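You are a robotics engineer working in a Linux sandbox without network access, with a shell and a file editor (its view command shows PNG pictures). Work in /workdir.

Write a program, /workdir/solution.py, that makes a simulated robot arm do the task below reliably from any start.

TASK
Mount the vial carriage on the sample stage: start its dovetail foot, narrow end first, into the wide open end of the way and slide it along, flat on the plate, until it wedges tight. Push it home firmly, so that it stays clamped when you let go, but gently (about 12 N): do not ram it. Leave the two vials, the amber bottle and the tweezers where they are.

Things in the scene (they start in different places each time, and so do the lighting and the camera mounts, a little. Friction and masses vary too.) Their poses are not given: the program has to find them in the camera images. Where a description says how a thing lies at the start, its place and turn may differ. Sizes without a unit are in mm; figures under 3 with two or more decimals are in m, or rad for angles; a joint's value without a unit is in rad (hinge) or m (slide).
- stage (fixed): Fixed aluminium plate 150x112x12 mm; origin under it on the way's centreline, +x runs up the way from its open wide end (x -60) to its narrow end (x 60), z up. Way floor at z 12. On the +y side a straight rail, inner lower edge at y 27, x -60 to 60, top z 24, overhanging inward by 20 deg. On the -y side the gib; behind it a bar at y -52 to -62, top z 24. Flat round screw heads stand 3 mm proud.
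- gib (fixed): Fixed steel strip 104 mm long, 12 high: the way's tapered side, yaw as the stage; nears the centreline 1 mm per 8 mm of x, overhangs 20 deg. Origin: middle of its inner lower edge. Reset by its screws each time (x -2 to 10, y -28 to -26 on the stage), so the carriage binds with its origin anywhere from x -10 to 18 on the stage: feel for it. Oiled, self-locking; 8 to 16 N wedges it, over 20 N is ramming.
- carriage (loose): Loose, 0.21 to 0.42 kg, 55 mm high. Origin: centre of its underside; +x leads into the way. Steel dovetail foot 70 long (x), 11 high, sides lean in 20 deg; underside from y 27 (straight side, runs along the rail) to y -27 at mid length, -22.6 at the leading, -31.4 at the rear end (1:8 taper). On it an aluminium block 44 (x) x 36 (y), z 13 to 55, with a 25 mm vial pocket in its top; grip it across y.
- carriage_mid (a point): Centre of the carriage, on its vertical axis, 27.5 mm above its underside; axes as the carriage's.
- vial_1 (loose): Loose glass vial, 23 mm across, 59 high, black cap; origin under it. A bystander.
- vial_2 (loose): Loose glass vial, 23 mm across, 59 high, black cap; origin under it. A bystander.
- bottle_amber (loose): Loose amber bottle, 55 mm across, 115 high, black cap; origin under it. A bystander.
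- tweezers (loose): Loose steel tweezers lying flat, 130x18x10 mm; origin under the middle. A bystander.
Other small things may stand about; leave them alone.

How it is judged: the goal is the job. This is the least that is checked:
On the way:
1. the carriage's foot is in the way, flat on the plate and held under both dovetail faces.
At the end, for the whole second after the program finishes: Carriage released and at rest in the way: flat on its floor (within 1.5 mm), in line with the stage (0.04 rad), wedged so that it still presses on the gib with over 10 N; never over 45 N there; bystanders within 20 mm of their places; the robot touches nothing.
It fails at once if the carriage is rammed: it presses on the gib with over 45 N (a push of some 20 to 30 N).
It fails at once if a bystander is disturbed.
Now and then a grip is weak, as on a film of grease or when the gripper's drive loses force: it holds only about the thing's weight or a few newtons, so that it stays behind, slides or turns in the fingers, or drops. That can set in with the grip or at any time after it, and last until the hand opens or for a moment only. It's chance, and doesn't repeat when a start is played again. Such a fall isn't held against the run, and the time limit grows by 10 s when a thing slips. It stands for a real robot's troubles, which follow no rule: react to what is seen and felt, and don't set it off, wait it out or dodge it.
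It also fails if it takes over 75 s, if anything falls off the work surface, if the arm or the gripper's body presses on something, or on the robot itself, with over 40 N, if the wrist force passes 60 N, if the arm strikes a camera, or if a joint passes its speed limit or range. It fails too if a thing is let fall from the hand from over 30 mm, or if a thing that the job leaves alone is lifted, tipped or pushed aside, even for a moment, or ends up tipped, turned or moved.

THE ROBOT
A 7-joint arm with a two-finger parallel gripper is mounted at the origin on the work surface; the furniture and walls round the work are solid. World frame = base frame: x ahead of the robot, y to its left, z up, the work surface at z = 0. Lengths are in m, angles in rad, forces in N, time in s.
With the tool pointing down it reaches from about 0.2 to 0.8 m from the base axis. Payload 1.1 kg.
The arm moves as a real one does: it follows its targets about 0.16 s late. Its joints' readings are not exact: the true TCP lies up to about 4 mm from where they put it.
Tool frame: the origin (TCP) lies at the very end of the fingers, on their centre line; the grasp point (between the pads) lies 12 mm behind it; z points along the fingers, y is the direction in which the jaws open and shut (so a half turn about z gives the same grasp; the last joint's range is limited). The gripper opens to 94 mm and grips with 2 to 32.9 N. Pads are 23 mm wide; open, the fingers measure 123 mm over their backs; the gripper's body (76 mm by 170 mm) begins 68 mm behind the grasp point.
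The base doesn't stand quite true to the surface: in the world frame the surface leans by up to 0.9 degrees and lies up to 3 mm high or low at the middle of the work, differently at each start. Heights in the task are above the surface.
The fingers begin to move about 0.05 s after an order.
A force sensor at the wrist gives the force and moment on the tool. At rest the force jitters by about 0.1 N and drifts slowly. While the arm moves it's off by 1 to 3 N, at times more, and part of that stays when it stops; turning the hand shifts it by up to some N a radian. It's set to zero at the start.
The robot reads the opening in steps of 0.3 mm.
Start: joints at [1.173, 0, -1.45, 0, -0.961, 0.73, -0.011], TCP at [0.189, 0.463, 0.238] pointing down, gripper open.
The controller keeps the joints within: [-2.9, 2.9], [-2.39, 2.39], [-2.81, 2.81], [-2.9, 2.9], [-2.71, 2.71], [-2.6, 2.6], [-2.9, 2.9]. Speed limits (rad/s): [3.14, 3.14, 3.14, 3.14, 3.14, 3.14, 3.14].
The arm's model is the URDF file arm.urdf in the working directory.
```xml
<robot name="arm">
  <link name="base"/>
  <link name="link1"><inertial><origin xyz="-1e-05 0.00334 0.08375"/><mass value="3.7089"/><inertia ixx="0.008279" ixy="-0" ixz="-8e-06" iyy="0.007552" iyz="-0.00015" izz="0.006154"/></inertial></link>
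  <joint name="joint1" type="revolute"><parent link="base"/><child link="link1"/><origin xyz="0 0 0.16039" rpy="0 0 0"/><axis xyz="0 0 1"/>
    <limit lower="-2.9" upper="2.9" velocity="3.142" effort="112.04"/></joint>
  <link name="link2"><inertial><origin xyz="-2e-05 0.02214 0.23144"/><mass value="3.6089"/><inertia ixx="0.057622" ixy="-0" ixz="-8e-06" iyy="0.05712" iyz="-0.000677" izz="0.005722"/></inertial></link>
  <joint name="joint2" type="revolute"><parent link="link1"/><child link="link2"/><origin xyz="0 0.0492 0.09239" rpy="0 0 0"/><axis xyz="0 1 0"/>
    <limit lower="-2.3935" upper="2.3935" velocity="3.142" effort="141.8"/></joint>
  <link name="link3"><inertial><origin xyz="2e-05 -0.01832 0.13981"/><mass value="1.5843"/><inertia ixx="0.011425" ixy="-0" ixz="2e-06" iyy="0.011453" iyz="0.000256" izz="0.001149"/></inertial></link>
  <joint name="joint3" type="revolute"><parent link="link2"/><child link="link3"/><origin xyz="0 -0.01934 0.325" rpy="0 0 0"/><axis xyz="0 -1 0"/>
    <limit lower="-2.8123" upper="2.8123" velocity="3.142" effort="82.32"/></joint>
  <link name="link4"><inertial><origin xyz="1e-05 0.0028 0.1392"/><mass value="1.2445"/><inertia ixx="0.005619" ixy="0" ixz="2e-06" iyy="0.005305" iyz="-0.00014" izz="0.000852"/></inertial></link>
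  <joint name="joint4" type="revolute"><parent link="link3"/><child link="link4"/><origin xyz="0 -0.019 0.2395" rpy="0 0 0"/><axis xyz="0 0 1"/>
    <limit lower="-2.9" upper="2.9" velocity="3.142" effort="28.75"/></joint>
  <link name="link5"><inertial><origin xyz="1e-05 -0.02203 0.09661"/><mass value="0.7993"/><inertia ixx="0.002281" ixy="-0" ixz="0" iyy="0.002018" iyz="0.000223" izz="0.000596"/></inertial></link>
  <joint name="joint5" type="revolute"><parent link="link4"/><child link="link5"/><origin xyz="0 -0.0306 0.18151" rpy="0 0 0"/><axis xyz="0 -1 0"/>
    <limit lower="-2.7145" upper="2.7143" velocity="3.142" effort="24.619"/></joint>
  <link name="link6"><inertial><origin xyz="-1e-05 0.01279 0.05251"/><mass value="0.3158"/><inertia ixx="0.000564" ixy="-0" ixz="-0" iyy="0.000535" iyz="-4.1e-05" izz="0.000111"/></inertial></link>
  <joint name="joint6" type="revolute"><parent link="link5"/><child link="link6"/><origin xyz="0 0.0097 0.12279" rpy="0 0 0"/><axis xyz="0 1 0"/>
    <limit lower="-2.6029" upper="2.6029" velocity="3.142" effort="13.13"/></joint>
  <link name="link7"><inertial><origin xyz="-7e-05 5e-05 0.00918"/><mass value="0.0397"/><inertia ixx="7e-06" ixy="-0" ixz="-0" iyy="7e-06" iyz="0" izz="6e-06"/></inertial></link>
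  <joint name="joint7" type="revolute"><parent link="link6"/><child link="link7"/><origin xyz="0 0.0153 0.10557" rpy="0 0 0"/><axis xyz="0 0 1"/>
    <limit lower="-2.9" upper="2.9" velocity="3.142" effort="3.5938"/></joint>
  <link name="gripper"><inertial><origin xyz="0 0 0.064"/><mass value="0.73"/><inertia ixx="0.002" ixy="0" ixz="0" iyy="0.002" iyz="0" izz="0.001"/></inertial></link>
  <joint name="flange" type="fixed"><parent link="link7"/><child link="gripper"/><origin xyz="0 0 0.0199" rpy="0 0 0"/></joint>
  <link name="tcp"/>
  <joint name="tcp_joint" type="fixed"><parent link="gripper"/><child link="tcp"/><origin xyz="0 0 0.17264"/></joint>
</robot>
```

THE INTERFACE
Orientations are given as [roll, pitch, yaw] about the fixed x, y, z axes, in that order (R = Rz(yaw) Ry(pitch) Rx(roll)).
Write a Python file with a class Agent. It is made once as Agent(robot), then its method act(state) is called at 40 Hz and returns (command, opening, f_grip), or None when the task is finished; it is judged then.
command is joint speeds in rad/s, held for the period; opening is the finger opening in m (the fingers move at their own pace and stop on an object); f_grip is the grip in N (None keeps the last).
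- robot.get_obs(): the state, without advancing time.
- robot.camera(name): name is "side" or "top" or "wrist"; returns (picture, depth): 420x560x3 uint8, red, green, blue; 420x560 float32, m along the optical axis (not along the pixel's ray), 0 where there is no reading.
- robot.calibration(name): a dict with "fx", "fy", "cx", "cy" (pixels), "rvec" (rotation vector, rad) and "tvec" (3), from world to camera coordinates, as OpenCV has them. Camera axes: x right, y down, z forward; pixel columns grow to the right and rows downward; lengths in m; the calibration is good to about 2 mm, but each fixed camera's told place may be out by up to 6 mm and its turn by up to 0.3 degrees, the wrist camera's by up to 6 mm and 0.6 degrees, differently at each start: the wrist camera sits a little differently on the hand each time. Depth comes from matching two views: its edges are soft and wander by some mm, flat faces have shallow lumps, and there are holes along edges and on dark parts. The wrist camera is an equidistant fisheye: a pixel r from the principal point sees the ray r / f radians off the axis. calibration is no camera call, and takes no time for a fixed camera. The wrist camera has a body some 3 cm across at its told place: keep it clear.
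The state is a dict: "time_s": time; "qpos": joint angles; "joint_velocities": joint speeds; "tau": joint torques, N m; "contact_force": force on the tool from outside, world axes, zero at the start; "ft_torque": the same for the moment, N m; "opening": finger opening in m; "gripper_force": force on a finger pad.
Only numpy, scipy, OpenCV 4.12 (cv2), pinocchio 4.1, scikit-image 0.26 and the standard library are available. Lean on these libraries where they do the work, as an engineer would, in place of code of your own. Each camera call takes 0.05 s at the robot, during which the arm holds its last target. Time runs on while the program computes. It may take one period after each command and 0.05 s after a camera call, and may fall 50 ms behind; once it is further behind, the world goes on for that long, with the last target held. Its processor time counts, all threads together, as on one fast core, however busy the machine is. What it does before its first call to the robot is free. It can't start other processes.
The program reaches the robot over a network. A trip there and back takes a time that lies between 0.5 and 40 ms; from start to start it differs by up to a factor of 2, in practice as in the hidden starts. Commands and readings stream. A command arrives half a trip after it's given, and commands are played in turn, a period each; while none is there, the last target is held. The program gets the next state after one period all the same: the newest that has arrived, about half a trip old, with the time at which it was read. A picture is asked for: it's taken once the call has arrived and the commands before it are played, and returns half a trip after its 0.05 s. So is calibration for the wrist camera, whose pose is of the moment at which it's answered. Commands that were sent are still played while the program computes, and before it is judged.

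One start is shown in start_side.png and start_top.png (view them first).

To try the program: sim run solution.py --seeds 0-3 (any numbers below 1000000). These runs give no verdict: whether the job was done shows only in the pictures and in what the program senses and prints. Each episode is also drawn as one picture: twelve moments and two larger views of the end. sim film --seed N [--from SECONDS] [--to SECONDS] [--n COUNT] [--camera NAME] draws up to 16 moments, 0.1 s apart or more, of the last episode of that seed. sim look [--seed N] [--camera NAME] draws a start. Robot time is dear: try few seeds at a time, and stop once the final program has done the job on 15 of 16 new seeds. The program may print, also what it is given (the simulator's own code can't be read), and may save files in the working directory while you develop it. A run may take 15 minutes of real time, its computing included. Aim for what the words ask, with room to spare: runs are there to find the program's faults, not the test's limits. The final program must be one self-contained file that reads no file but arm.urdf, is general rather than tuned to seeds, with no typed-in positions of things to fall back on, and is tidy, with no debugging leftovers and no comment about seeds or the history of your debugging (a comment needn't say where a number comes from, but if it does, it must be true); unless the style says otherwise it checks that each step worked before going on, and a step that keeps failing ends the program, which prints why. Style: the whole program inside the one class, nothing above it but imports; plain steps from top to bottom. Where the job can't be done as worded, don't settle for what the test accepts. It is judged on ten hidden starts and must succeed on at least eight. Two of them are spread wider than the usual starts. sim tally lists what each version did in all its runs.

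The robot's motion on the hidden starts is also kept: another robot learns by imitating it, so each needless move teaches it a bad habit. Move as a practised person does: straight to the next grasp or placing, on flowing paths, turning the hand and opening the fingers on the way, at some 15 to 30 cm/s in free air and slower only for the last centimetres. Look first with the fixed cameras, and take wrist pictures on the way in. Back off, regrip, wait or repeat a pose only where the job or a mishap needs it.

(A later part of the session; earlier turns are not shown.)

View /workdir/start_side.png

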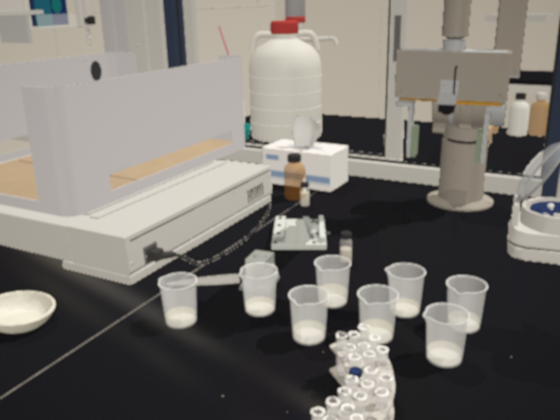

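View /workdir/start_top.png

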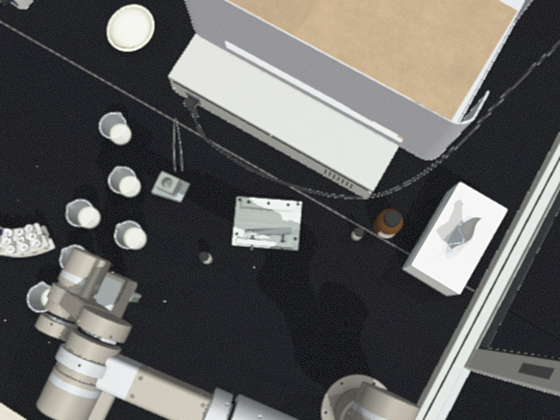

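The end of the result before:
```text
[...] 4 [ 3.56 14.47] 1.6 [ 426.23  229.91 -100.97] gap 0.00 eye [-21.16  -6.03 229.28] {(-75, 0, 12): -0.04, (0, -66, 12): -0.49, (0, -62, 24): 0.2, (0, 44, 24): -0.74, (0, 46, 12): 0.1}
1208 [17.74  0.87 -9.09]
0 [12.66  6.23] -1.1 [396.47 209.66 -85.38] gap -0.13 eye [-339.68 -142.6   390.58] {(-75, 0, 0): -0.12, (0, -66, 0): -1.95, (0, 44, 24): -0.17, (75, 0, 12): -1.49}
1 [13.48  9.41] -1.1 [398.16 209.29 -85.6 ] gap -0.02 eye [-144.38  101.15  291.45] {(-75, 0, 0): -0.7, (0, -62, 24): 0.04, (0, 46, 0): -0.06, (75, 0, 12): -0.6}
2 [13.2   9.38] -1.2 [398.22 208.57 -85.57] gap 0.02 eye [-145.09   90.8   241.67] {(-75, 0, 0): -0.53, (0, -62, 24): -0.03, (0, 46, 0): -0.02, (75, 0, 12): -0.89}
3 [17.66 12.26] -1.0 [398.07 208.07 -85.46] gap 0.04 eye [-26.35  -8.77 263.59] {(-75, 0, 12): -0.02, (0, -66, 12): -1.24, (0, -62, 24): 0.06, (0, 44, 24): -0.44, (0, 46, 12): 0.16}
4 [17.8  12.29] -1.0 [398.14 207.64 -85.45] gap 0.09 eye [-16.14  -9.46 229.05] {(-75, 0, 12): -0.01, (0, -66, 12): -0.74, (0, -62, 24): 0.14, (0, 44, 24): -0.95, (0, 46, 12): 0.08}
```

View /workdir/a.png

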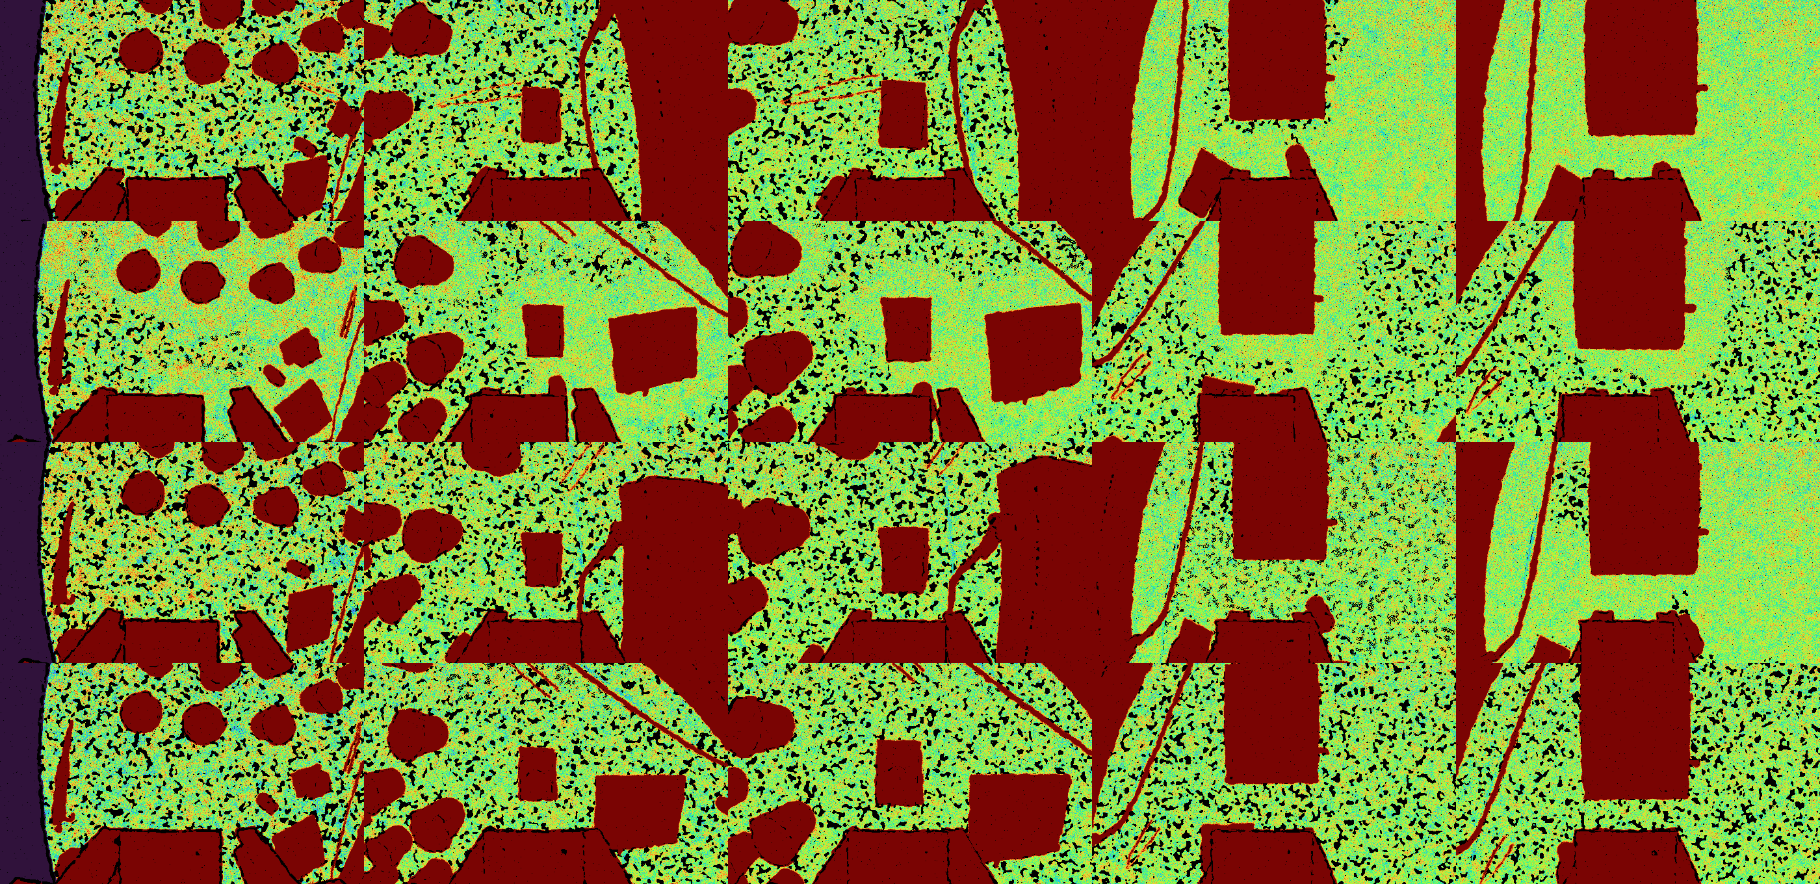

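```bash
cd /workdir; cat > solution.py <<'E'
from collections import deque

import cv2
import numpy as np
import pinocchio as pin
from scipy import ndimage, optimize, spatial


class Agent:
    """Mounts the vial carriage in the stage's dovetail way. run() lists the steps.

    Steps that move the arm are generators which yield one joint-speed command per period. A step
    that goes wrong raises RuntimeError. The hand frame has its origin at the TCP, z up the fingers
    and x towards the wrist camera; a hand target is [x, y, z, roll, pitch, yaw] of that frame.
    Shapes are in mm, all else is in m, rad, N and s.
    """

    PERIOD = 0.025
    TRIES = 5
    GRIP_FORCE = 32.0
    PUSH_FORCE = 12.0
    GRIP_HEIGHT = 0.024     # TCP above the carriage's underside: the fingers clear the rail's screws
    CARRY_HEIGHT = 0.036    # carriage's underside above the table: it clears the stage
    FLOOR = 0.012           # floor of the way above the table
    BLOCK_WIDTH = 0.036

    # Prisms: four lower corners, then the four above them, anticlockwise from above.
    FOOT = [(35, 27, 0), (-35, 27, 0), (-35, -31.4, 0), (35, -22.6, 0),
            (35, 23, 11), (-35, 23, 11), (-35, -27.4, 11), (35, -18.6, 11)]
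    RAIL = [(60, 43, 12), (-60, 43, 12), (-60, 27, 12), (60, 27, 12),
            (60, 43, 24), (-60, 43, 24), (-60, 22.6, 24), (60, 22.6, 24)]
    GIB = [(52, 6.5, 0), (-52, -6.5, 0), (-52, -15, 0), (52, -2, 0),
           (52, 10.9, 12), (-52, -2.1, 12), (-52, -15, 12), (52, -2, 12)]

    def __init__(self, robot):
        self.robot = robot
        self.arm = pin.buildModelFromUrdf("arm.urdf")
        self.arm_data = self.arm.createData()
        self.tcp = self.arm.getFrameId("tcp")
        self.hand_in_tool = pin.SE3(np.diag([-1.0, 1.0, -1.0]), np.zeros(3))
        self.carriage_shape = self.shape(self.FOOT, self.box(-22, 22, -18, 18, 13, 55))
        self.stage_shape = self.shape(self.box(-74.3, 74.3, -65.6, 46, 0, 12), self.RAIL,
                                      self.box(-66, 66, -62, -52, 12, 24))
        self.gib_shape = self.shape(self.GIB)
        self.blend = np.hanning(17)[1:-1] / np.hanning(17).sum()
        self.rays = {}
        self.wrenches = deque(maxlen=8)
        self.opening = 0.094
        self.steps = self.run()

    def act(self, state):
        self.state = state
        self.wrenches.append(np.r_[state["contact_force"], state["ft_torque"]])
        speeds = next(self.steps, None)
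        return None if speeds is None else (speeds, self.opening, self.GRIP_FORCE)

    # ------------------------------------------------------------------ the job

    def run(self):
        try:
            self.survey()
            yield from self.look(then_grip=True)
            for _ in range(self.TRIES):
                pushed = False
                try:
                    yield from self.pick()
                    if not self.is_started():
                        yield from self.carry()
                        yield from self.lower()
                    yield from self.slide()
                    pushed = True
                except RuntimeError as mishap:
                    print(f"Mishap: {mishap}.")
                    yield from self.set_down()
                yield from self.let_go()
                yield from self.look(then_grip=not pushed)
                if pushed and self.is_seated():
                    print("The carriage is wedged in the way.")
                    return
            print(f"Stopped: the carriage is not mounted after {self.TRIES} tries.")
        except (RuntimeError, LookupError) as reason:
            print(f"Stopped: {reason}.")

    def survey(self):
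        """Find the stage, the carriage and what stands about from the top camera."""
        self.joints = self.state["qpos"].copy()
        self.posture = self.joints.copy()
        self.restart_path(self.vector(self.hand()))
        view = self.picture("top")
        self.calibrate_wrist_camera()
        table, height = self.find_table(view, self.hand().translation, 0.5, 0.005)
        bright = cv2.morphologyEx((view["grey"] > 95).astype(np.uint8), cv2.MORPH_CLOSE, np.ones((3, 3)))
        bright = cv2.morphologyEx(bright, cv2.MORPH_OPEN, np.ones((5, 5)))
        stages, carriages = [], []
        for patch in self.patches((bright > 0) & (view["depth"] > 0), 200, 6000):
            centre, size, yaw = self.rectangle(view["cloud"][patch])
            levels = np.percentile(height[patch], [50, 90])
            pose = self.on_table(table, centre, yaw)
            stages.append((np.abs(np.r_[size, levels] - [0.155, 0.117, 0.014, 0.021]).sum(), pose))
            carriages.append((np.abs(np.r_[size, levels] - [0.076, 0.059, 0.025, 0.046]).sum(), pose))
        stages = [pose for miss, pose in sorted(stages, key=lambda s: s[0]) if miss < 0.04]
        carriages = [pose for miss, pose in sorted(carriages, key=lambda c: c[0]) if miss < 0.04]
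        if not stages or not carriages:
            raise LookupError("the top camera does not show both the stage and the carriage")

        # The gib and the bar stand on the plate's -y half, and the way's wide end has fewer of them.
        plate = self.apply(stages[0].inverse(), view["cloud"][view["depth"] > 0])
        plate = plate[(np.abs(plate[:, 0]) < 0.045) & (np.abs(plate[:, 1]) < 0.03)]
        turned = np.corrcoef(plate[:, 1], plate[:, 2])[0, 1] > 0
        self.stage = stages[0] * self.planar(0, 0, np.pi * turned) * self.planar(0, 0.0098)
        self.stage = self.fit(view, self.stage_shape, self.stage, [0, 1, 5], 0.008, 0.005)[0]
        fits = [self.fit(view, self.carriage_shape, carriages[0] * self.planar(0, 0, turn), [0, 1, 5], 0.008, 0.005)
                for turn in (0, np.pi)]
        self.carriage = max(fits, key=lambda f: f[1])[0]
        self.gib = np.array([-0.002, -0.026])

        points = view["cloud"][(view["depth"] > 0) & (height > 0.03) & (height < 0.14)]
        local = self.apply(self.carriage.inverse(), points)
        self.scenery = self.apply(self.stage.inverse(), points[np.abs(local[:, :2]).max(1) > 0.038])
        self.scenery = self.scenery[np.abs(self.scenery[:, :2]).max(1) > 0.078]
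        self.standing = self.scenery[:, :2]

    def look(self, then_grip):
        """Take a wrist picture of the carriage and the way, and study it while moving on."""
        yield from self.move(self.viewpoint(then_grip), 0.25)
        yield from self.finish()
        view = self.picture("wrist")
        onward = self.grasp(0.055) if then_grip else self.waypoint
        for _ in self.study(view):
            yield self.advance(onward, 0.15)

    def pick(self):
        """Grip the block across its width."""
        grasp = self.grasp(0.0)
        about = self.apply(self.carriage.inverse() * self.stage, np.c_[self.standing, np.zeros(len(self.standing))])
        room = np.min(np.abs(about[np.abs(about[:, 0]) < 0.02, 1]), initial=1.0)
        self.opening = float(np.clip(2 * (room - 0.022), 0.046, 0.060))
        self.tare()
        yield from self.move(self.grasp(0.055), 0.2)
        yield from self.move(self.grasp(0.028), 0.07)
        yield from self.move(grasp, 0.09, self.guard)
        yield from self.finish(self.guard)
        yield from self.wait_until(lambda: self.lag() < 0.002, 0.5, self.guard)

        self.tare()
        self.opening = 0.0
        yield self.advance(grasp, 0.0)
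        self.plan_entry()
        if not self.is_started():
            self.plan_carry()
        yield from self.wait_until(lambda: self.state["gripper_force"] > 0.8 * self.GRIP_FORCE, 0.6)
        if abs(self.state["opening"] - self.BLOCK_WIDTH) > 0.003:
            raise RuntimeError("the fingers did not close on the block")

        # The fingers centre the block and square it up.
        self.joints = self.state["qpos"].copy()
        hand = self.hand()
        self.restart_path(self.vector(hand, grasp[5]))
        held = self.vector(hand.inverse() * self.carriage)
        self.held = self.frame([held[0], 0, held[2], 0, held[4], np.pi * round(held[5] / np.pi)])
        self.foot_end = self.find_foot_end(self.picture("wrist"))
        if self.foot_end is None:
            raise RuntimeError("the foot does not show under the fingers")

    def carry(self):
        """Lift the carriage and take it to just above the mouth of the way."""
        self.rest_height = self.hand().translation[2]
        self.load = None
        for i, (x, y, z, yaw) in enumerate(self.route):
            yield from self.move(self.holding(x, y, z, yaw), 0.1 if i == 0 else 0.16, self.watch_load)
        yield from self.finish(self.watch_load)
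        yield from self.wait_until(lambda: self.lag() < 0.003, 0.6, self.watch_load)
        view = self.picture("wrist")
        self.check_hold(view)
        self.refine_stage(view)

    def lower(self):
        """Set the foot's leading end down on the plate."""
        x, y, yaw = self.entry[0]
        yield from self.move(self.holding(x, y, self.FLOOR + 0.016, yaw), 0.05)
        self.tare()
        yield from self.move(self.holding(x, y, self.FLOOR + 0.004, yaw), 0.035, self.guard)
        down = self.holding(x, y, self.FLOOR - 0.004, yaw)
        for _ in range(80):
            if self.wrench()[2] > 2.0:
                break
            yield self.advance(down, 0.008)
        height = (self.stage.inverse() * self.hand() * self.held).translation[2] - self.FLOOR
        if self.wrench()[2] < 1.0 or height > 0.004:
            raise RuntimeError("the foot did not come down on the plate")

    def slide(self):
        """Slide the carriage up the way, giving way sideways and down, and push it home."""
        start = self.vector(self.stage.inverse() * self.hand() * self.held)
        x, speed, give, held_for, met_at = start[0], 0.0, np.zeros(6), 0, None
        give[2] = start[2] - self.FLOOR
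        binds = self.binding_point()
        for _ in range(600):
            wrench = self.wrench(2)
            push = -wrench[0]
            reached = (self.stage.inverse() * self.hand() * self.held).translation[0]
            if self.state["opening"] < self.BLOCK_WIDTH - 0.004:
                raise RuntimeError("the carriage has left the fingers")
            met_at = None if push < 2.5 else reached if met_at is None else met_at
            if reached > binds + 0.012 or (met_at is not None and reached > met_at + 0.007):
                raise RuntimeError("the fingers slide along the block")
            if push > 8.0 and reached < -0.016:
                raise RuntimeError("the foot is caught short of the wedge")
            held_for = held_for + 1 if push > self.PUSH_FORCE - 1.0 else 0
            if held_for >= 8:
                return

            cruise = np.interp(x, [self.entry[-1, 0], self.entry[-1, 0] + 0.01, binds - 0.022, binds - 0.008],
                               [0.025, 0.045, 0.045, 0.008])
            wanted = min(cruise, 0.0007 * (self.PUSH_FORCE - push)) if push > 3.0 else cruise
            speed = min(wanted, speed + 0.1 * self.PERIOD)
            x += speed * self.PERIOD
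            excess = wrench - [0, 0, 3.0, 0, 0, 0]
            excess -= np.clip(excess, -(slack := np.array([0, 0.7, 0.7, 0.04, 0.04, 0.03])), slack)
            give += self.PERIOD * excess * [0, 0.0005, 0.0004, 0.0, 0.0, 0.1]
            y = np.interp(x, np.r_[self.entry[:, 0], binds], np.r_[self.entry[:, 1], 0])
            yaw = np.interp(x, self.entry[:, 0], self.entry[:, 2])
            self.restart_path(self.holding(x, y + give[1], self.FLOOR + give[2], yaw + give[5], give[3], give[4]))
            yield self.drive(self.waypoint)
        raise RuntimeError("the push did not reach its force")

    def set_down(self):
        """After a mishap: stop, and lower the carriage until it rests if it still hangs in the fingers."""
        self.restart_path(self.target)
        yield from self.wait_until(lambda: self.lag() < 0.001, 0.1)

    def let_go(self):
        """Open the fingers and draw them up off the block."""
        self.carriage = self.hand() * self.held
        self.opening = 0.056
        yield from self.wait_until(lambda: self.state["opening"] > 0.042, 1.0)
        clear = self.waypoint.copy()
        clear[2] = max(clear[2], self.stage.translation[2] + 0.09)
        yield from self.move(clear, 0.15)

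    def is_started(self):
        """Whether the carriage was last seen with its foot in the way."""
        x, y, z, roll, _, yaw = self.vector(self.stage.inverse() * self.carriage)
        return -0.085 < x < 0.025 and abs(y) < 0.012 and z < self.FLOOR + 0.004 and max(abs(roll), abs(yaw)) < 0.15

    def is_seated(self):
        x, y, z, roll, pitch, yaw = self.vector(self.stage.inverse() * self.carriage)
        return (-0.014 < x < 0.022 and abs(y) < 0.003 and abs(z - self.FLOOR) < 0.002
                and max(abs(roll), abs(pitch), abs(yaw)) < 0.06)

    def binding_point(self):
        """Where along the way the carriage should bind, going by the gib as seen."""
        return float(np.clip(self.gib[0] - 8 * (self.gib[1] + 0.027), -0.010, 0.018))

    # ------------------------------------------------------------------ feeling

    def tare(self):
        self.zero = np.mean(self.wrenches, 0)

    def wrench(self, samples=3):
        """Force, and moment about the middle of the foot, since the last tare, in the stage's axes."""
        force, moment = np.split(np.mean(list(self.wrenches)[-samples:], 0) - self.zero, 2)
        hand = self.hand()
        moment = moment + np.cross(hand.act(np.array([0, 0, 0.0])) - hand.act(np.array([0, 0, 0.006 - self.GRIP_HEIGHT])), force)
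        return np.r_[force @ self.stage.rotation, moment @ self.stage.rotation]

    def guard(self):
        if self.wrench(2)[2] > 12.0:
            raise RuntimeError("the hand met something on the way down")

    def watch_load(self):
        """While carrying: check by eye whenever the carriage's weight goes missing."""
        if self.state["opening"] < self.BLOCK_WIDTH - 0.004:
            raise RuntimeError("the carriage has left the fingers")
        if self.hand().translation[2] < self.rest_height + 0.01:
            return
        weight = -self.wrench(5)[2]
        if weight < (1.3 if self.load is None else self.load - 1.3):
            self.check_hold(self.picture("wrist"))
            self.load = weight
        self.load = weight if self.load is None else 0.97 * self.load + 0.03 * weight

    def check_hold(self, view):
        """Compare the foot's end with where it was when gripped, and allow for a small slip."""
        end = self.find_foot_end(view)
        if end is None:
            raise RuntimeError("the carriage has slipped out of sight")
        if np.abs(end - self.foot_end).max() > 0.002:
            raise RuntimeError("the carriage has slipped")

    # ------------------------------------------------------------------ planning

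    def grasp(self, above):
        """Hand target over the carriage, the way round that needs the least turning in all."""
        options = []
        for flip in (0, np.pi):
            pose = self.carriage * self.frame([0, 0, self.GRIP_HEIGHT + above, 0, 0, flip])
            at_carriage = self.vector(pose, self.bearing(pose))
            at_stage = self.vector(self.stage * self.planar(0, 0, flip), self.bearing(self.stage))
            strain = max(abs(at_carriage[5] - self.bearing(pose)), abs(at_stage[5] - self.bearing(self.stage)) + 0.2)
            turning = abs(at_carriage[5] - self.waypoint[5]) + abs(at_stage[5] - at_carriage[5])
            options.append((turning + 100 * max(0.0, strain - 2.7), at_carriage))
        return min(options, key=lambda o: o[0])[1]

    def viewpoint(self, then_grip):
        """The handiest hand target from which the wrist camera sees the carriage and the way's mouth."""
        goal = self.grasp(0.055) if then_grip else self.waypoint
        shifts = np.arange(-0.2, 0.201, 0.025)
        turns = np.arange(-1.5, 1.51, 0.15) if then_grip else [0.0]
        grid = np.stack(np.meshgrid(shifts, shifts, [0.12, 0.15, 0.18, 0.21], turns), -1).reshape(-1, 4)
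        grid += [goal[0], goal[1], self.stage.translation[2], goal[5]]
        grid = grid[np.abs(grid[:, 3] - np.arctan2(grid[:, 1], grid[:, 0])) < 2.7]
        sights = [self.apply(self.carriage, np.array(self.box(-42, 42, -36, 36, 0, 0)[:4] + self.box(-28, 28, -24, 24, 0, 55)[4:]) / 1000)]
        if then_grip:
            sights.append(self.apply(self.stage, np.array([(-80, 50, 12), (-80, -70, 12), (20, 50, 12), (20, -70, 12), (-125, 0, 59)]) / 1000))
        offset = np.vstack(sights)[None] - grid[:, None, :3]
        flat = (offset[..., 0] + 1j * offset[..., 1]) * np.exp(-1j * grid[:, 3:])
        eye = self.camera_on_hand.translation
        rays = np.stack([flat.real, flat.imag, offset[..., 2]], -1) - eye
        hidden = self.out_of_sight(rays).sum(1)

        legs = [(grid - end[[0, 1, 2, 5]]) * [1, 1, 1, 0.1] for end in ([self.waypoint, goal] if then_grip else [goal])]
        distance = np.linalg.norm(rays, axis=2)
        cost = sum(np.linalg.norm(leg, axis=1) for leg in legs) + 0.5 * distance[:, 0] + 0.3 * distance[:, -1] + hidden
        tall = spatial.cKDTree(self.apply(self.stage, self.scenery[self.scenery[:, 2] > 0.085])[::4, :2])
        for x, y, z, yaw in grid[np.argsort(cost)]:
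            if z > self.stage.translation[2] + 0.17 or tall.query([x, y])[0] > 0.07:
                return np.array([x, y, z, 0, 0, yaw])

    def out_of_sight(self, rays):
        """Which rays from the wrist camera, in hand axes, miss its picture or meet the hand."""
        x, y, z = np.moveaxis(rays, -1, 0)
        eye = self.camera_on_hand.translation
        own = rays @ self.camera_on_hand.rotation
        scale = np.arctan2(r := np.hypot(own[..., 0], own[..., 1]), own[..., 2]) / (r + 1e-9)
        outside = (np.abs(own[..., 0] * scale) > 0.82) | (own[..., 1] * scale < -0.62) | (x < 0.9 * z)
        to_bracket = (0.102 - eye[2]) / z
        bracket = (eye[0] + x * to_bracket < 0.056) & (np.abs(eye[1] + y * to_bracket) < 0.016)
        to_fingers = (0.013 - eye[0]) / np.minimum(x, -1e-6)
        fingers = (eye[2] + z * to_fingers > 0) & (np.abs(eye[1] + y * to_fingers) < 0.047)
        return outside | bracket | fingers

    def clearance(self, poses, points, fingers=True):
        """Least gap between points and the carriage's outline, for planar poses [..., (x, y, yaw)]."""
        if not len(points):
            return np.ones(poses.shape[:-1])
        local = (points[:, 0] + 1j * points[:, 1] - (poses[..., :1] + 1j * poses[..., 1:2])) * np.exp(-1j * poses[..., 2:])
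        x, y = local.real, local.imag
        gaps = [(np.abs(x) - 0.035, np.maximum(y - 0.027, (x / 8 - 0.027 - y) * 0.992))]
        if fingers:
            gaps.append((np.abs(x) - 0.013, np.abs(y) - 0.033))
        return np.min([np.where((a > 0) & (b > 0), np.hypot(a, b), np.maximum(a, b)).min(-1) for a, b in gaps], 0)

    def plan_entry(self):
        """Planar path into the mouth of the way: straight, or slewed round whatever stands before it."""
        binds = self.binding_point()
        along = np.arange(0, 0.0451, 0.003)[:, None]
        lower = np.r_[[-0.06, 0.027] + along * [1, 0], self.gib + [-0.052, -0.0065] + along * [1, 1 / 8]]
        upper = lower + 0.0044 * np.sign(-lower) * [0, 1]
        ends = np.r_[[-0.06, 0.027] + along[1:4] * [0, 1], self.gib + [-0.052, -0.0065] - along[1:4] * [0, 1]]
        angles = np.linspace(-0.8, 0.8, 5)
        screws = np.vstack([np.c_[-0.068 + 0.0045 * np.sin(angles), side * (0.04 - 0.0045 * np.cos(angles))] for side in (1, -1)])
        lower = np.r_[lower, ends, screws]
        near = self.standing[np.hypot(self.standing[:, 0] + 0.1, self.standing[:, 1]) < 0.075]

        def knots(p):
            end = np.array([np.full_like(p[0], binds - 0.045), np.full_like(p[0], -0.0028), 0 * p[0]])
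            return np.stack([p[:3].T, p[3:].T, end.T], -2)

        def cost(p):
            k = knots(p)
            share = np.linspace(0, 1, 5)[:, None]
            path = np.concatenate([k[..., i:i + 1, :] * (1 - share) + k[..., i + 1:i + 2, :] * share for i in (0, 1)], -2)
            to_stage = np.minimum(self.clearance(path[..., :-1, :], lower, False).min(-1), self.clearance(k[..., 0, :], upper, False))
            to_things = self.clearance(path, near).min(-1)
            short = np.maximum(0.003 - to_stage, 0) ** 2 + 0.25 * np.maximum(0.009 - to_things, 0) ** 2
            return 1e6 * short + 2 * np.abs(p[2]) + 2 * np.abs(p[5]) + 1e4 * np.maximum(p[0] + 0.006 - p[3], 0)

        best = np.array([-0.098, -0.0047, 0, -0.08, -0.0047, 0])
        if self.clearance(best[:3], near) < 0.009:
            bounds = [(-0.1, -0.07), (-0.03, 0.03), (-0.7, 0.7), (-0.09, binds - 0.05), (-0.02, 0.02), (-0.5, 0.5)]
            best = optimize.differential_evolution(cost, bounds, popsize=6, maxiter=60, x0=best, rng=0, polish=False,
                                                   vectorized=True, updating="deferred").x
        self.entry = knots(best)

    def plan_carry(self):
        """Shortest low sweep, as rows of (x, y, z, yaw) on the stage, that keeps clear of what stands about."""
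        start = self.vector(self.stage.inverse() * self.carriage)[[0, 1, 5]]
        flip = np.pi * (np.dot(self.hand().rotation[:, 0], self.carriage.rotation[:, 0]) < 0)
        end_yaw = self.vector(self.stage * self.planar(0, 0, flip), self.bearing(self.stage))[5]
        start[2] += 2 * np.pi * round((self.waypoint[5] - end_yaw - start[2]) / (2 * np.pi))
        end = self.entry[0]
        share = np.linspace(0, 1, 15)[:, None]
        shifts = np.arange(-0.12, 0.121, 0.03)
        bends = np.stack(np.meshgrid(shifts, shifts, np.array([-0.5, 0, 0.5]) * (end[2] - start[2])), -1).reshape(-1, 1, 3)
        paths = start + share * (end - start) + 2 * share * (1 - share) * bends
        near = self.standing[np.linalg.norm(self.standing - (start[:2] + end[:2]) / 2, axis=1) < np.linalg.norm(end[:2] - start[:2]) / 2 + 0.1]
        near = np.unique(np.round(near / 0.004), axis=0) * 0.004
        gaps = self.clearance(paths, near)
        wanted = np.minimum(0.018, np.minimum(gaps[:, :1] + 0.04 * share.T, gaps[:, -1:] + 0.04 * (1 - share.T)))
        short = np.max(wanted - gaps, 1)
        best = np.argmin(np.linalg.norm(np.diff(paths, axis=1) * [1, 1, 0.03], axis=2).sum(1) + 20 * short)
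        height, path = self.CARRY_HEIGHT, paths[best]
        if short[best] > 0.006:
            height, path = 0.08, paths[len(paths) // 2]
        self.route = np.insert(path, 2, height, axis=1)
        self.route = np.r_[self.route, [np.insert(end, 2, self.CARRY_HEIGHT)]]

    # ------------------------------------------------------------------ seeing

    def picture(self, name):
        """A view: grey picture, depth and world points, with the camera's lens and pose."""
        before = self.robot.get_obs()
        colour, depth = self.robot.camera(name)
        if name == "top":
            lens = self.robot.calibration(name)
            return self.view(name, colour, depth, lens, self.camera_pose(lens))
        after = self.robot.get_obs()
        share = np.clip(1 - 0.05 / max(after["time_s"] - before["time_s"], 1e-3), 0, 1)
        hand = self.hand(before["qpos"] + share * (after["qpos"] - before["qpos"]))
        return self.view(name, colour, depth * np.float32(self.depth_scale), self.lens, hand * self.camera_on_hand)

    @staticmethod
    def camera_pose(lens):
        return pin.SE3(pin.exp3(np.ravel(lens["rvec"])), np.ravel(lens["tvec"])).inverse()

    def view(self, name, colour, depth, lens, pose):
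        if name not in self.rays:
            v, u = np.indices(depth.shape, np.float32)
            x, y = (u - lens["cx"]) / lens["fx"], (v - lens["cy"]) / lens["fy"]
            r = np.hypot(x, y) + 1e-9
            stretch = np.tan(r) / r if name == "wrist" else 1
            self.rays[name] = np.dstack([x * stretch, y * stretch, np.ones_like(x)]).astype(np.float32)
        return {"name": name, "lens": lens, "pose": pose, "depth": depth,
                "grey": cv2.cvtColor(colour, cv2.COLOR_RGB2GRAY).astype(np.float32),
                "cloud": cv2.transform(self.rays[name] * depth[..., None], pose.homogeneous[:3])}

    def calibrate_wrist_camera(self):
        """Fit the camera's place on the hand, and its depth scale, to flat faces of the open gripper."""
        colour, depth = self.robot.camera("wrist")
        self.lens = self.robot.calibration("wrist")
        told = self.hand().inverse() * self.camera_pose(self.lens)
        cloud = self.view("wrist", colour, depth, self.lens, told)["cloud"] * 1000
        keep = (depth > 0.02) & (depth < 0.17) & (np.abs(cloud[..., 1]) > 19)
        keep &= (cloud[..., 2] < 98) | (np.arange(depth.shape[1]) % 8 == 0)
        eye = told.translation * 1000
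        points = cloud[keep] - eye
        # Axis, level and extent in (x, |y|, z) of the body's side, the pads' sides, the fingers' insides, the pads' tops.
        faces = [(0, 22.0, (0, 25, 105), (0, 70, 115)), (0, 11.5, (0, 48.5, 12), (0, 54, 47)),
                 (1, 55.65, (-6, 0, 60), (8, 0, 84)), (2, 52.0, (-6, 51, 0), (10, 54.5, 0))]
        fix = np.zeros(7)
        for band, free in [(8, 3)] * 3 + [(4, 3)] * 2 + [(2, 7)] * 2 + [(1.5, 7)] * 2:
            arms = points @ pin.exp3(fix[3:6]).T * (1 + fix[6])
            folded = arms + eye + fix[:3]
            side = np.sign(folded[:, 1])
            folded[:, 1] *= side
            rows = []
            for axis, level, low, high in faces:
                unit = np.eye(3)[axis]
                near = np.all((folded > low + unit * (level - band)) & (folded < high + unit * (level + band)), axis=1)
                normal = np.outer(side[near] ** (axis == 1), unit)
                miss = level - folded[near, axis]
                weight = 1 / np.sqrt(near.sum() * (1 + (3 * miss / band) ** 2))
                rows.append(np.c_[normal, np.cross(arms[near], normal), np.sum(arms[near] * normal, 1), miss] * weight[:, None])
            rows = np.vstack(rows)
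            fix[:free] += np.linalg.lstsq(rows[:, :free], rows[:, 7], rcond=None)[0]
        if np.abs(fix[:3]).max() > 9 or np.abs(fix[3:]).max() > 0.025:
            raise LookupError("the wrist camera's view of the gripper does not fit")
        self.camera_on_hand = pin.SE3(pin.exp3(fix[3:6]) @ told.rotation, (eye + fix[:3]) / 1000)
        self.depth_scale = 1 + fix[6]

    def study(self, view):
        """Locate the stage, the carriage and what stands about in a wrist view. Yields between parts."""
        yield
        table, height = self.find_table(view, self.stage.act(np.array([-0.1, 0, 0])), 0.25, 0.002)
        yield
        self.refine_stage(view, table)
        yield
        solid = (view["depth"] > 0) & (view["depth"] > 0.17)
        guesses = []
        for patch in self.patches(solid & (height > 0.046) & (height < 0.09) & (view["grey"] > 60), 300, 20000):
            points = view["cloud"][patch]
            centre, size, yaw = self.rectangle(points)
            miss = np.abs(size - [0.046, 0.038]).sum() + 0.1 * np.linalg.norm(centre - self.carriage.translation[:2])
            guesses.append((miss, centre, yaw, points[height[patch] > np.percentile(height[patch], 90) - 0.009]))
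        if not guesses or min(g[0] for g in guesses) > 0.03:
            raise LookupError("the wrist camera does not show the carriage standing upright")
        _, centre, yaw, top = min(guesses, key=lambda g: g[0])
        lid = self.fit_plane(top, [0.003, 0.0015, 0.001])
        level = np.linalg.norm(lid[:2] - table[:2]) < 0.06
        pose = self.on_table(lid, centre, yaw) * self.frame([0, 0, -0.055, 0, 0, 0])
        if level:
            pose = pin.SE3(self.on_table(table, centre, yaw).rotation, self.on_table(lid, centre, yaw).translation) * self.frame([0, 0, -0.055, 0, 0, 0])
        x, y, _ = self.stage.actInv(pose.translation)
        by_depth = abs(x) < 0.105 and abs(y + 0.01) < 0.085
        fits = []
        for turn in (0, np.pi):
            yield
            fits.append(self.fit(view, self.carriage_shape, pose * self.planar(0, 0, turn),
                                 [0, 1, 2, 5] if level else range(6), 0.005, 0.002, by_depth))
        self.carriage, support = max(fits, key=lambda f: f[1])
        if support < 30:
            raise LookupError("the carriage's outline does not fit the wrist picture")
        yield
        self.find_standing(view, height, solid)

    def refine_stage(self, view, table=None):
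        """Refit the stage and its gib, if enough of them shows."""
        if table is None:
            table = self.find_table(view, self.stage.act(np.array([-0.1, 0, 0])), 0.25, 0.002)[0]
        pose = self.on_table(table, self.stage.translation[:2], self.vector(self.stage)[5])
        pose, support = self.fit(view, self.stage_shape, pose, [0, 1, 5], 0.016, 0.002)
        if support > 70:
            self.stage = pose
            gib, support = self.fit(view, self.gib_shape, pose * self.frame([0.004, -0.027, self.FLOOR, 0, 0, 0]), [0, 1], 0.008, 0.002, True)
            if support > 20:
                self.gib = np.clip(pose.actInv(gib.translation)[:2], [-0.002, -0.028], [0.010, -0.026])

    def find_standing(self, view, height, solid):
        """Outline, on the stage, of all that stands high enough to meet the carried carriage."""
        outlines = []
        to_stage = self.stage.inverse()
        steady = cv2.morphologyEx(view["depth"], cv2.MORPH_GRADIENT, np.ones((3, 3))) < 0.008
        mask = solid & (height > 0.03) & (height < 0.14)
        mask[mask] = np.any(np.abs(self.apply(self.carriage.inverse(), view["cloud"][mask])[:, :2]) > [0.034, 0.03], axis=1)
        for patch in self.patches(cv2.morphologyEx(mask.astype(np.uint8), cv2.MORPH_OPEN, np.ones((3, 3))), 40, np.inf):
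            points = self.apply(to_stage, view["cloud"][patch][steady[patch]])
            cap = points[points[:, 2] > 0.053]
            if len(cap) > 20 and np.ptp(cap, axis=0).max() < 0.028:
                angles = np.linspace(0, 2 * np.pi, 24, endpoint=False)
                centre = np.mean(np.percentile(cap[:, :2], [3, 97], axis=0), 0)
                outlines.append(centre + 0.012 * np.c_[np.cos(angles), np.sin(angles)])
            else:
                outlines.append(np.unique(np.round(points[:, 0] / 0.003) + 1j * np.round(points[:, 1] / 0.003)).view(float).reshape(-1, 2) * 0.003)
        in_hand_axes = self.camera_on_hand.rotation @ view["pose"].rotation.T
        unseen = self.out_of_sight((self.apply(self.stage, self.scenery) - view["pose"].translation) @ in_hand_axes.T)
        self.standing = np.vstack(outlines + [self.scenery[unseen, :2]])

    def find_foot_end(self, view):
        """(x, z) in the hand frame of the top edge of the foot's end that shows past the bracket."""
        to_hand = self.camera_on_hand * view["pose"].inverse()
        x, y, z = self.apply(to_hand, view["cloud"][100:300, 220:340].reshape(-1, 3)).T
        ledge = (np.abs(y) < 0.012) & (x > 0.015) & (x < 0.05) & (z > -0.042) & (z < 0)
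        if ledge.sum() < 150:
            return None
        ledge &= np.abs(z - np.median(z[ledge])) < 0.002
        end = np.percentile(x[ledge], 98)
        return np.array([end, np.median(z[ledge & (x > end - 0.006)])])

    def find_table(self, view, centre, radius, noise):
        """The table's plane z = ax + by + c round a place, and each pixel's height above it."""
        points = view["cloud"][::3, ::3][((view["depth"] > 0.1) & (view["grey"] < 75))[::3, ::3]]
        points = points[(np.abs(points[:, 2]) < 0.025) & (np.linalg.norm(points[:, :2] - centre[:2], axis=1) < radius)]
        if len(points) < 300:
            raise LookupError("the table does not show")
        plane = self.fit_plane(points, noise * np.array([4, 2, 1]))
        return plane, view["cloud"] @ np.float32([-plane[0], -plane[1], 1]) - np.float32(plane[2])

    @staticmethod
    def fit_plane(points, bands):
        rows = np.c_[points[:, :2], np.ones(len(points))]
        plane = np.linalg.lstsq(rows, points[:, 2], rcond=None)[0]
        for band in bands:
            near = np.abs(rows @ plane - points[:, 2]) < band
            plane = np.linalg.lstsq(rows[near], points[near, 2], rcond=None)[0]
        return plane

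    @staticmethod
    def patches(mask, smallest, largest):
        """Pixel indices of each connected patch whose size is within the bounds."""
        _, labels, stats, _ = cv2.connectedComponentsWithStats(mask.astype(np.uint8))
        for label, (left, top, width, height, size) in list(enumerate(stats))[1:]:
            if smallest < size < largest:
                rows, columns = np.nonzero(labels[top:top + height, left:left + width] == label)
                yield rows + top, columns + left

    @staticmethod
    def rectangle(points):
        """Centre, (length, width) and yaw of the smallest rectangle round points seen from above."""
        centre, size, angle = cv2.minAreaRect(np.float32(points[:, :2] * 1000))
        return np.array(centre) / 1000, np.sort(size)[::-1] / 1000, np.radians(angle + 90 * (size[0] < size[1]))

    def fit(self, view, shape, pose, free, reach, last_reach, by_depth=False):
        """Fit the free axes of a pose so that a shape's outline lies on edges and its faces on the depth.

        Edges are steps from bright to the dark table or, by_depth, from near to far. Returns the pose
        and the number of outline points that agree.
        """
        edges, spots = shape
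        depth, free = view["depth"], list(free)
        image = -1e4 * np.where(depth > 0, depth, cv2.dilate(depth, None, iterations=2)) if by_depth else view["grey"]
        for span in np.geomspace(reach, last_reach, 7):
            eye = pose.actInv(view["pose"].translation)
            sight = eye - edges[:, 0]
            rim = edges[np.sum(sight * edges[:, 2], 1) * np.sum(sight * edges[:, 3], 1) < 0]
            out = np.cross(rim[:, 1], eye - rim[:, 0])
            out *= (np.sign(np.sum(out * (rim[:, 2] + rim[:, 3]), 1)) / np.linalg.norm(out, axis=1))[:, None]
            offsets = np.linspace(-1, 1, 21) * (span + 0.001)
            pixels, expected = self.project(view, self.apply(pose, rim[:, :1] + offsets[:, None] * out[:, None]))
            profile = self.sample(image, pixels, 1)
            fall = np.nan_to_num(-np.diff(profile)).clip(0)
            middles = (offsets[1:] + offsets[:-1]) / 2
            peak = middles[ndimage.uniform_filter1d(fall, 3, axis=1).argmax(1), None]
            fall *= np.abs(middles - peak) < max(0.75 * last_reach, 0.2 * span)
            miss = fall @ middles / (fall.sum(1) + 1e-6)
            seen = self.sample(depth, pixels, 0)
            good = (fall.sum(1) > 25) & np.isfinite(profile).all(1) & ~np.any((seen > 0) & (seen < expected - 0.012 - 2 * span), 1)
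            if not by_depth:
                good &= profile[:, -1] < 0.6 * profile[:, 0]

            facing = spots[np.sum((eye - spots[:, 0]) * spots[:, 1], 1) > 0.5 * np.linalg.norm(eye)]
            pixels = self.project(view, self.apply(pose, facing[:, 0]))[0].round().astype(int).clip(0, np.array(depth.shape[::-1]) - 1)
            gap = np.sum((self.apply(pose.inverse(), view["cloud"][pixels[:, 1], pixels[:, 0]]) - facing[:, 0]) * facing[:, 1], 1)
            close = np.abs(gap) < span + 0.002

            points, normals = np.r_[rim[good, 0], facing[close, 0]], np.r_[out[good], facing[close, 1]]
            error = np.r_[miss[good], gap[close]]
            weight = np.r_[np.ones(good.sum()), np.full(close.sum(), 0.5)] / (1 + (3 * error / span) ** 2) ** 0.75
            rows = np.c_[normals, np.cross(points, normals) / 0.03][:, free] * weight[:, None]
            step = np.zeros(6)
            step[free] = np.linalg.solve(rows.T @ rows + 0.02 * np.eye(len(free)), rows.T @ (error * weight))
            pose = pose * pin.SE3(pin.exp3(step[3:] / 0.03), step[:3])
        return pose, float(np.sum(np.exp(-(miss[good] / (0.4 * last_reach)) ** 2)))

    def project(self, view, points):
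        """Pixels and depths of world points."""
        x, y, z = np.moveaxis(self.apply(view["pose"].inverse(), points), -1, 0)
        r = np.hypot(x, y) + 1e-12
        scale = np.arctan2(r, z) / r if view["name"] == "wrist" else 1 / z
        lens = view["lens"]
        return np.stack([lens["cx"] + lens["fx"] * scale * x, lens["cy"] + lens["fy"] * scale * y], -1), z

    @staticmethod
    def sample(image, pixels, order):
        return ndimage.map_coordinates(image, [pixels[..., 1], pixels[..., 0]], order=order, cval=np.nan)

    @staticmethod
    def box(x0, x1, y0, y1, z0, z1):
        return [(x, y, z) for z in (z0, z1) for x, y in ((x1, y1), (x0, y1), (x0, y0), (x1, y0))]

    @staticmethod
    def shape(*prisms):
        """Samples of prisms: on edges (point, direction, both faces' normals) and on faces (point, normal)."""
        faces = [(3, 2, 1, 0), (4, 5, 6, 7)] + [(i, (i + 1) % 4, (i + 1) % 4 + 4, i + 4) for i in range(4)]
        edges, spots = [], []
        for corners in np.array(prisms, float) / 1000:
            normals = [np.cross(corners[c] - corners[a], corners[d] - corners[b]) for a, b, c, d in faces]
            normals /= np.linalg.norm(normals, axis=1, keepdims=True)
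            for i, face in enumerate(faces):
                a, b, c, d = corners[list(face)]
                us, vs = (np.linspace(0.0025 / s, 1 - 0.0025 / s, max(2, int(s / 0.005)))
                          for s in np.linalg.norm([b - a, d - a], axis=1))
                spots += [[(a + u * (b - a)) * (1 - v) + (d + u * (c - d)) * v, normals[i]] for u in us for v in vs]
                for j in range(i):
                    ends = corners[[k for k in face if k in faces[j]]]
                    if len(ends):
                        length = np.linalg.norm(ends[1] - ends[0])
                        along = (ends[1] - ends[0]) / length
                        edges += [[ends[0] + s * along, along, normals[i], normals[j]]
                                  for s in np.arange(0.003, length - 0.0029, 0.002)]
        return np.array(edges), np.array(spots)

    # ------------------------------------------------------------------ moving

    def move(self, goal, speed, watch=None):
        """Head for a hand target. Returns a little before the hand is there, so that moves blend."""
        while not np.allclose(self.waypoint, goal, atol=1e-7, rtol=0):
            if watch:
                watch()
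            yield self.advance(goal, speed)

    def finish(self, watch=None):
        """Play out the blend, so that the target comes to rest."""
        yield from self.wait_until(lambda: np.allclose(self.target, self.waypoint, atol=1e-4, rtol=0), 1.0, watch)

    def wait_until(self, condition, patience, watch=None):
        for _ in range(round(patience / self.PERIOD)):
            if watch:
                watch()
            if condition():
                return
            yield self.advance(self.waypoint, 0.0)

    def advance(self, goal, speed):
        """Step the waypoint straight towards a goal; the target is a running mean of recent waypoints."""
        gap = goal - self.waypoint
        periods = max(np.linalg.norm(gap[:3]) / max(speed, 1e-9), np.linalg.norm(gap[3:]) / 1.8) / self.PERIOD
        self.waypoint = self.waypoint + gap / max(periods, 1.0)
        self.recent.append(self.waypoint)
        return self.drive(self.blend @ np.array(self.recent))

    def restart_path(self, target):
        self.target = self.waypoint = target
        self.recent = deque([target] * len(self.blend), maxlen=len(self.blend))

    def drive(self, target):
        """Joint speeds that bring the joints' targets to a hand target in one period."""
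        self.target = target
        goal = self.frame(target)
        q = self.joints.copy()
        for _ in range(2):
            hand = self.hand(q)
            jacobian = pin.computeFrameJacobian(self.arm, self.arm_data, q, self.tcp, pin.LOCAL_WORLD_ALIGNED)
            error = np.r_[goal.translation - hand.translation, pin.log3(goal.rotation @ hand.rotation.T)]
            q += jacobian.T @ np.linalg.solve(jacobian @ jacobian.T + 1e-5 * np.eye(6), error)
        q = np.clip(q, self.arm.lowerPositionLimit + 0.03, self.arm.upperPositionLimit - 0.03)
        speeds = (q - self.joints) / self.PERIOD
        speeds /= max(1.0, np.abs(speeds).max() / 2.6)
        self.joints = self.joints + speeds * self.PERIOD
        return speeds

    def hand(self, joints=None):
        """The hand's frame at given joints, or as now read."""
        pin.framesForwardKinematics(self.arm, self.arm_data, self.state["qpos"] if joints is None else joints)
        return self.arm_data.oMf[self.tcp] * self.hand_in_tool

    def lag(self):
        return np.linalg.norm(self.hand().translation - self.waypoint[:3])

    def holding(self, x, y, z, yaw, roll=0.0, pitch=0.0):
        """Hand target that puts the held carriage at a pose on the stage."""
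        hand = self.stage * self.frame([x, y, z, roll, pitch, yaw]) * self.held.inverse()
        return self.vector(hand, self.waypoint[5])

    # ------------------------------------------------------------------ frames

    @staticmethod
    def frame(vector):
        return pin.SE3(pin.rpy.rpyToMatrix(*map(float, vector[3:])), np.array(vector[:3], float))

    def planar(self, x, y, yaw=0.0):
        return self.frame([x, y, 0, 0, 0, yaw])

    @staticmethod
    def vector(pose, near_yaw=0.0):
        roll, pitch, yaw = pin.rpy.matrixToRpy(pose.rotation)
        return np.r_[pose.translation, roll, pitch, near_yaw + (yaw - near_yaw + np.pi) % (2 * np.pi) - np.pi]

    def on_table(self, plane, place, yaw):
        """The frame that stands on a plane at a place."""
        lean = pin.exp3(np.arctan([plane[1], -plane[0], 0.0]))
        return pin.SE3(lean, np.r_[place, plane @ np.r_[place, 1]]) * self.planar(0, 0, yaw)

    @staticmethod
    def bearing(pose):
        """The hand's yaw, at a pose's place, at which the last joint is in the middle of its range."""
        return np.arctan2(pose.translation[1], pose.translation[0])

    @staticmethod
    def apply(pose, points):
        return points @ pose.rotation.T + pose.translation
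E
cat > off.py <<'E'
# offline check of survey / viewpoint on the saved starts
from solution import *
import pickle,glob,time
np.set_printoptions(precision=1,suppress=True,linewidth=200)
class R:
    def __init__(s,d):s.d=d
    def get_obs(s):return s.d['st']
    def camera(s,n):return s.d[n][0]
    def calibration(s,n):return s.d[n][1]
K=np.array([1e3]*3+[57.3]*3)
for f in sorted(glob.glob('data/p_*')):
    d=pickle.load(open(f,'rb'));A=Agent(R(d));A.state=d['st'];t=time.time();A.survey();t1=time.time();vp=A.viewpoint(True);t2=time.time()
    s,c,g=A.vector(A.stage)*K,A.vector(A.carriage)*K,A.grasp(.055)*K
    print('%.2f %.2f'%(t1-t,t2-t1),s[[0,1,5]],c[[0,1,5]],'view',(vp*K)[[0,1,2,5]],'grasp %.0f'%g[5],end=' | ')
    try:
        v=A.picture('wrist');ts=[time.time() for _ in A.study(v)]+[time.time()]
        print((A.vector(A.stage)*K-s)[[0,1,2,5]],(A.vector(A.carriage)*K-c)[[0,1,2,5]],A.gib*1e3,np.diff(ts)*1e3)
    except LookupError as e:print(e)
E
OMP_NUM_THREADS=1 python off.py
```

```text
0.13 0.09 [ 409.8  200.7 -104. ] [532.5 333.4  40.9] view [357.6 357.5 124.4  32.3] grasp 41 | [-3.6  6.7 -0.2  0.7] [-5.9  8.3 -0.1  1.5] [  8.6 -26.8] [ 2.7 35.3  5.7 11.3  9.9 12. ]
0.13 0.07 [407.1 194.  -74.5] [ 407.6  367.  -175.7] view [333.8 391.7 122.3  12.9] grasp 4 | [ 4.   0.  -0.7  0.6] [ 2.6 -0.8 -1.2  0.5] [  4.6 -27.3] [ 2.5 25.   3.3  9.1  8.2  9.2]
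0.12 0.08 [398.1 199.5 -86. ] [439.4 362.2  -0.9] view [363.1 387.2 117.8   7.7] grasp -1 | [-0.  11.7  0.4  0.7] [-0.8 10.2  1.4 -0. ] [  1.2 -28. ] [ 3.2 29.9  4.5  9.4  7.8  8.4]
0.11 0.08 [ 431.6  228.9 -101.6] [ 592.7  405.8 -127.8] view [492.3 454.9 122.6   0.6] grasp 52 | the wrist camera does not show the carriage standing upright
0.13 0.07 [ 428.7  232.9 -102.1] [393.2 411.7 -59.9] view [294.2 411.8 115.2  60. ] grasp 120 | [10.1  1.5  8.6  0.8] [3.2 3.7 8.5 1.6] [  1.9 -28. ] [ 2.5 27.5  4.2  9.8  8.3  9.8]
0.11 0.07 [408.5 215.8 -95.5] [446.9 344.7 -14.5] view [372.  368.6 119.3  -5.9] grasp -15 | [5.  1.  1.8 0.8] [0.3 5.8 1.9 0.6] [ -2. -28.] [ 2.3 25.2  4.1  9.7  9.1 11. ]
0.12 0.08 [412.5 142.1 -92.4] [391.6 323.1   6.8] view [342.1 348.2 129.3  15.4] grasp 7 | [ 3.7 -0.8 -5.7  0.1] [-0.1  6.4 -4.6  0.1] [  2.3 -28. ] [ 2.2 28.7  5.9  9.9  8.3 10.5]
0.11 0.07 [407.4 185.8 -79.4] [444.2 368.6 -65.7] view [294.6 393.5 114.2  45.5] grasp 114 | [-0.9  8.9  5.9  0.4] [-2.2  6.3  6.4  1. ] [  7.2 -28. ] [ 2.5 29.6  4.4 12.   9.3 10. ]
0.11 0.08 [419.1 236.9 -97. ] [ 426.7  412.9 -110.3] view [325.9 411.7 128.8  44. ] grasp 70 | [ 2.8  0.7 -6.1  0.4] [-2.8  6.4 -5.7  1.1] [ -2. -28.] [ 2.5 27.7  3.5 10.5  9.7 11.1]
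0.11 0.07 [385.9 243.8 -94.5] [401.5 375.8 -14.4] view [352.2 401.3 123.3   2.8] grasp -14 | [-3.2 -1.2 -2.7  1.1] [-6.4  2.7 -2.5  0.2] [  4.3 -28. ] [ 2.4 25.2  4.   8.6  8.3  9.5]
0.12 0.04 [418.9 179.7 -99.8] [427.9 328.  168.6] view [353.7 352.1 121.3   5.8] grasp -11 | [-0.3  4.4  1.5  0.5] [-1.9  3.2  1.3  0.6] [  6.8 -27. ] [ 2.  24.7  4.1  9.6  8.9  9.8]
0.11 0.05 [339.8 299.4 -98.8] [464.2 349.5 -22. ] view [288.2 449.8 110.1  21. ] grasp -22 | [-1.1 -3.2 10.9  1.3] [-4.1  1.4 10.3  0.2] [ -2. -26.] [ 2.4 23.5  3.4  7.9  7.   9.7]
0.11 0.05 [ 383.2  199.8 -103.4] [ 378.5  511.2 -159.9] view [303.2 436.6 113.2  28.7] grasp 20 | [8.  7.2 4.7 0.2] [  98.  -124.7    7.    92.1] [  0.8 -26.7] [ 2.2 25.5  5.2  9.3  7.4 11.5]
0.11 0.05 [427.4 182.1 -96.2] [384.4 348.9 -86.1] view [309.9 373.6 117.3  51. ] grasp 94 | [-3.8  4.3  3.9  1.4] [-6.6  2.7  4.6  1.1] [  1.7 -27.1] [ 2.6 29.7  5.   8.8  7.   8.6]
0.11 0.05 [417.5 152.5 -77. ] [494.1 312.   33.3] view [368.7 362.4 129.3  24.7] grasp 33 | [ 4.5 -0.6 -8.4  0.7] [ 4.1  0.6 -8.7  0.6] [  5.5 -27.6] [ 2.3 26.7  4.  10.4  9.  10.6]
0.10 0.05 [ 417.8  179.9 -102.8] [ 384.3  515.9 -158.5] view [309.2 439.8 121.1  38.7] grasp 22 | the wrist camera does not show the carriage standing upright
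0.11 0.06 [410.3 191.  -86.1] [487.8 391.  -70.3] view [312.9 391.8 126.1  41. ] grasp 110 | [ 6.1  3.9 -2.3  0.4] [ 2.2 10.3 -1.8  1.5] [ -2. -28.] [ 2.1 20.6  3.5  8.1  7.4  8.7]
0.10 0.06 [381.7 220.7 -92.8] [534.  428.8  75.8] view [434.  477.8 124.7   7. ] grasp 76 | the carriage's outline does not fit the wrist picture
0.10 0.06 [ 441.3  244.7 -101.8] [553.3 419.5 123.2] view [427.3 419.2 114.1 -22.4] grasp -57 | [-3.5  0.6  9.2  0.5] [-5.2  0.3  9.4  0.4] [  9.  -27.5] [ 2.2 22.2  5.4 10.   6.3  8.9]
0.12 0.08 [ 422.1  183.  -102.2] [501.3 361.6  -8.2] view [425.5 385.8 117.    9. ] grasp -8 | [ 1.9 -3.1  3.9  0.2] [-4.1 -2.9  3.8  0.6] [  4.4 -28. ] [ 2.1 21.6  3.4  8.2  7.1 10.6]
```

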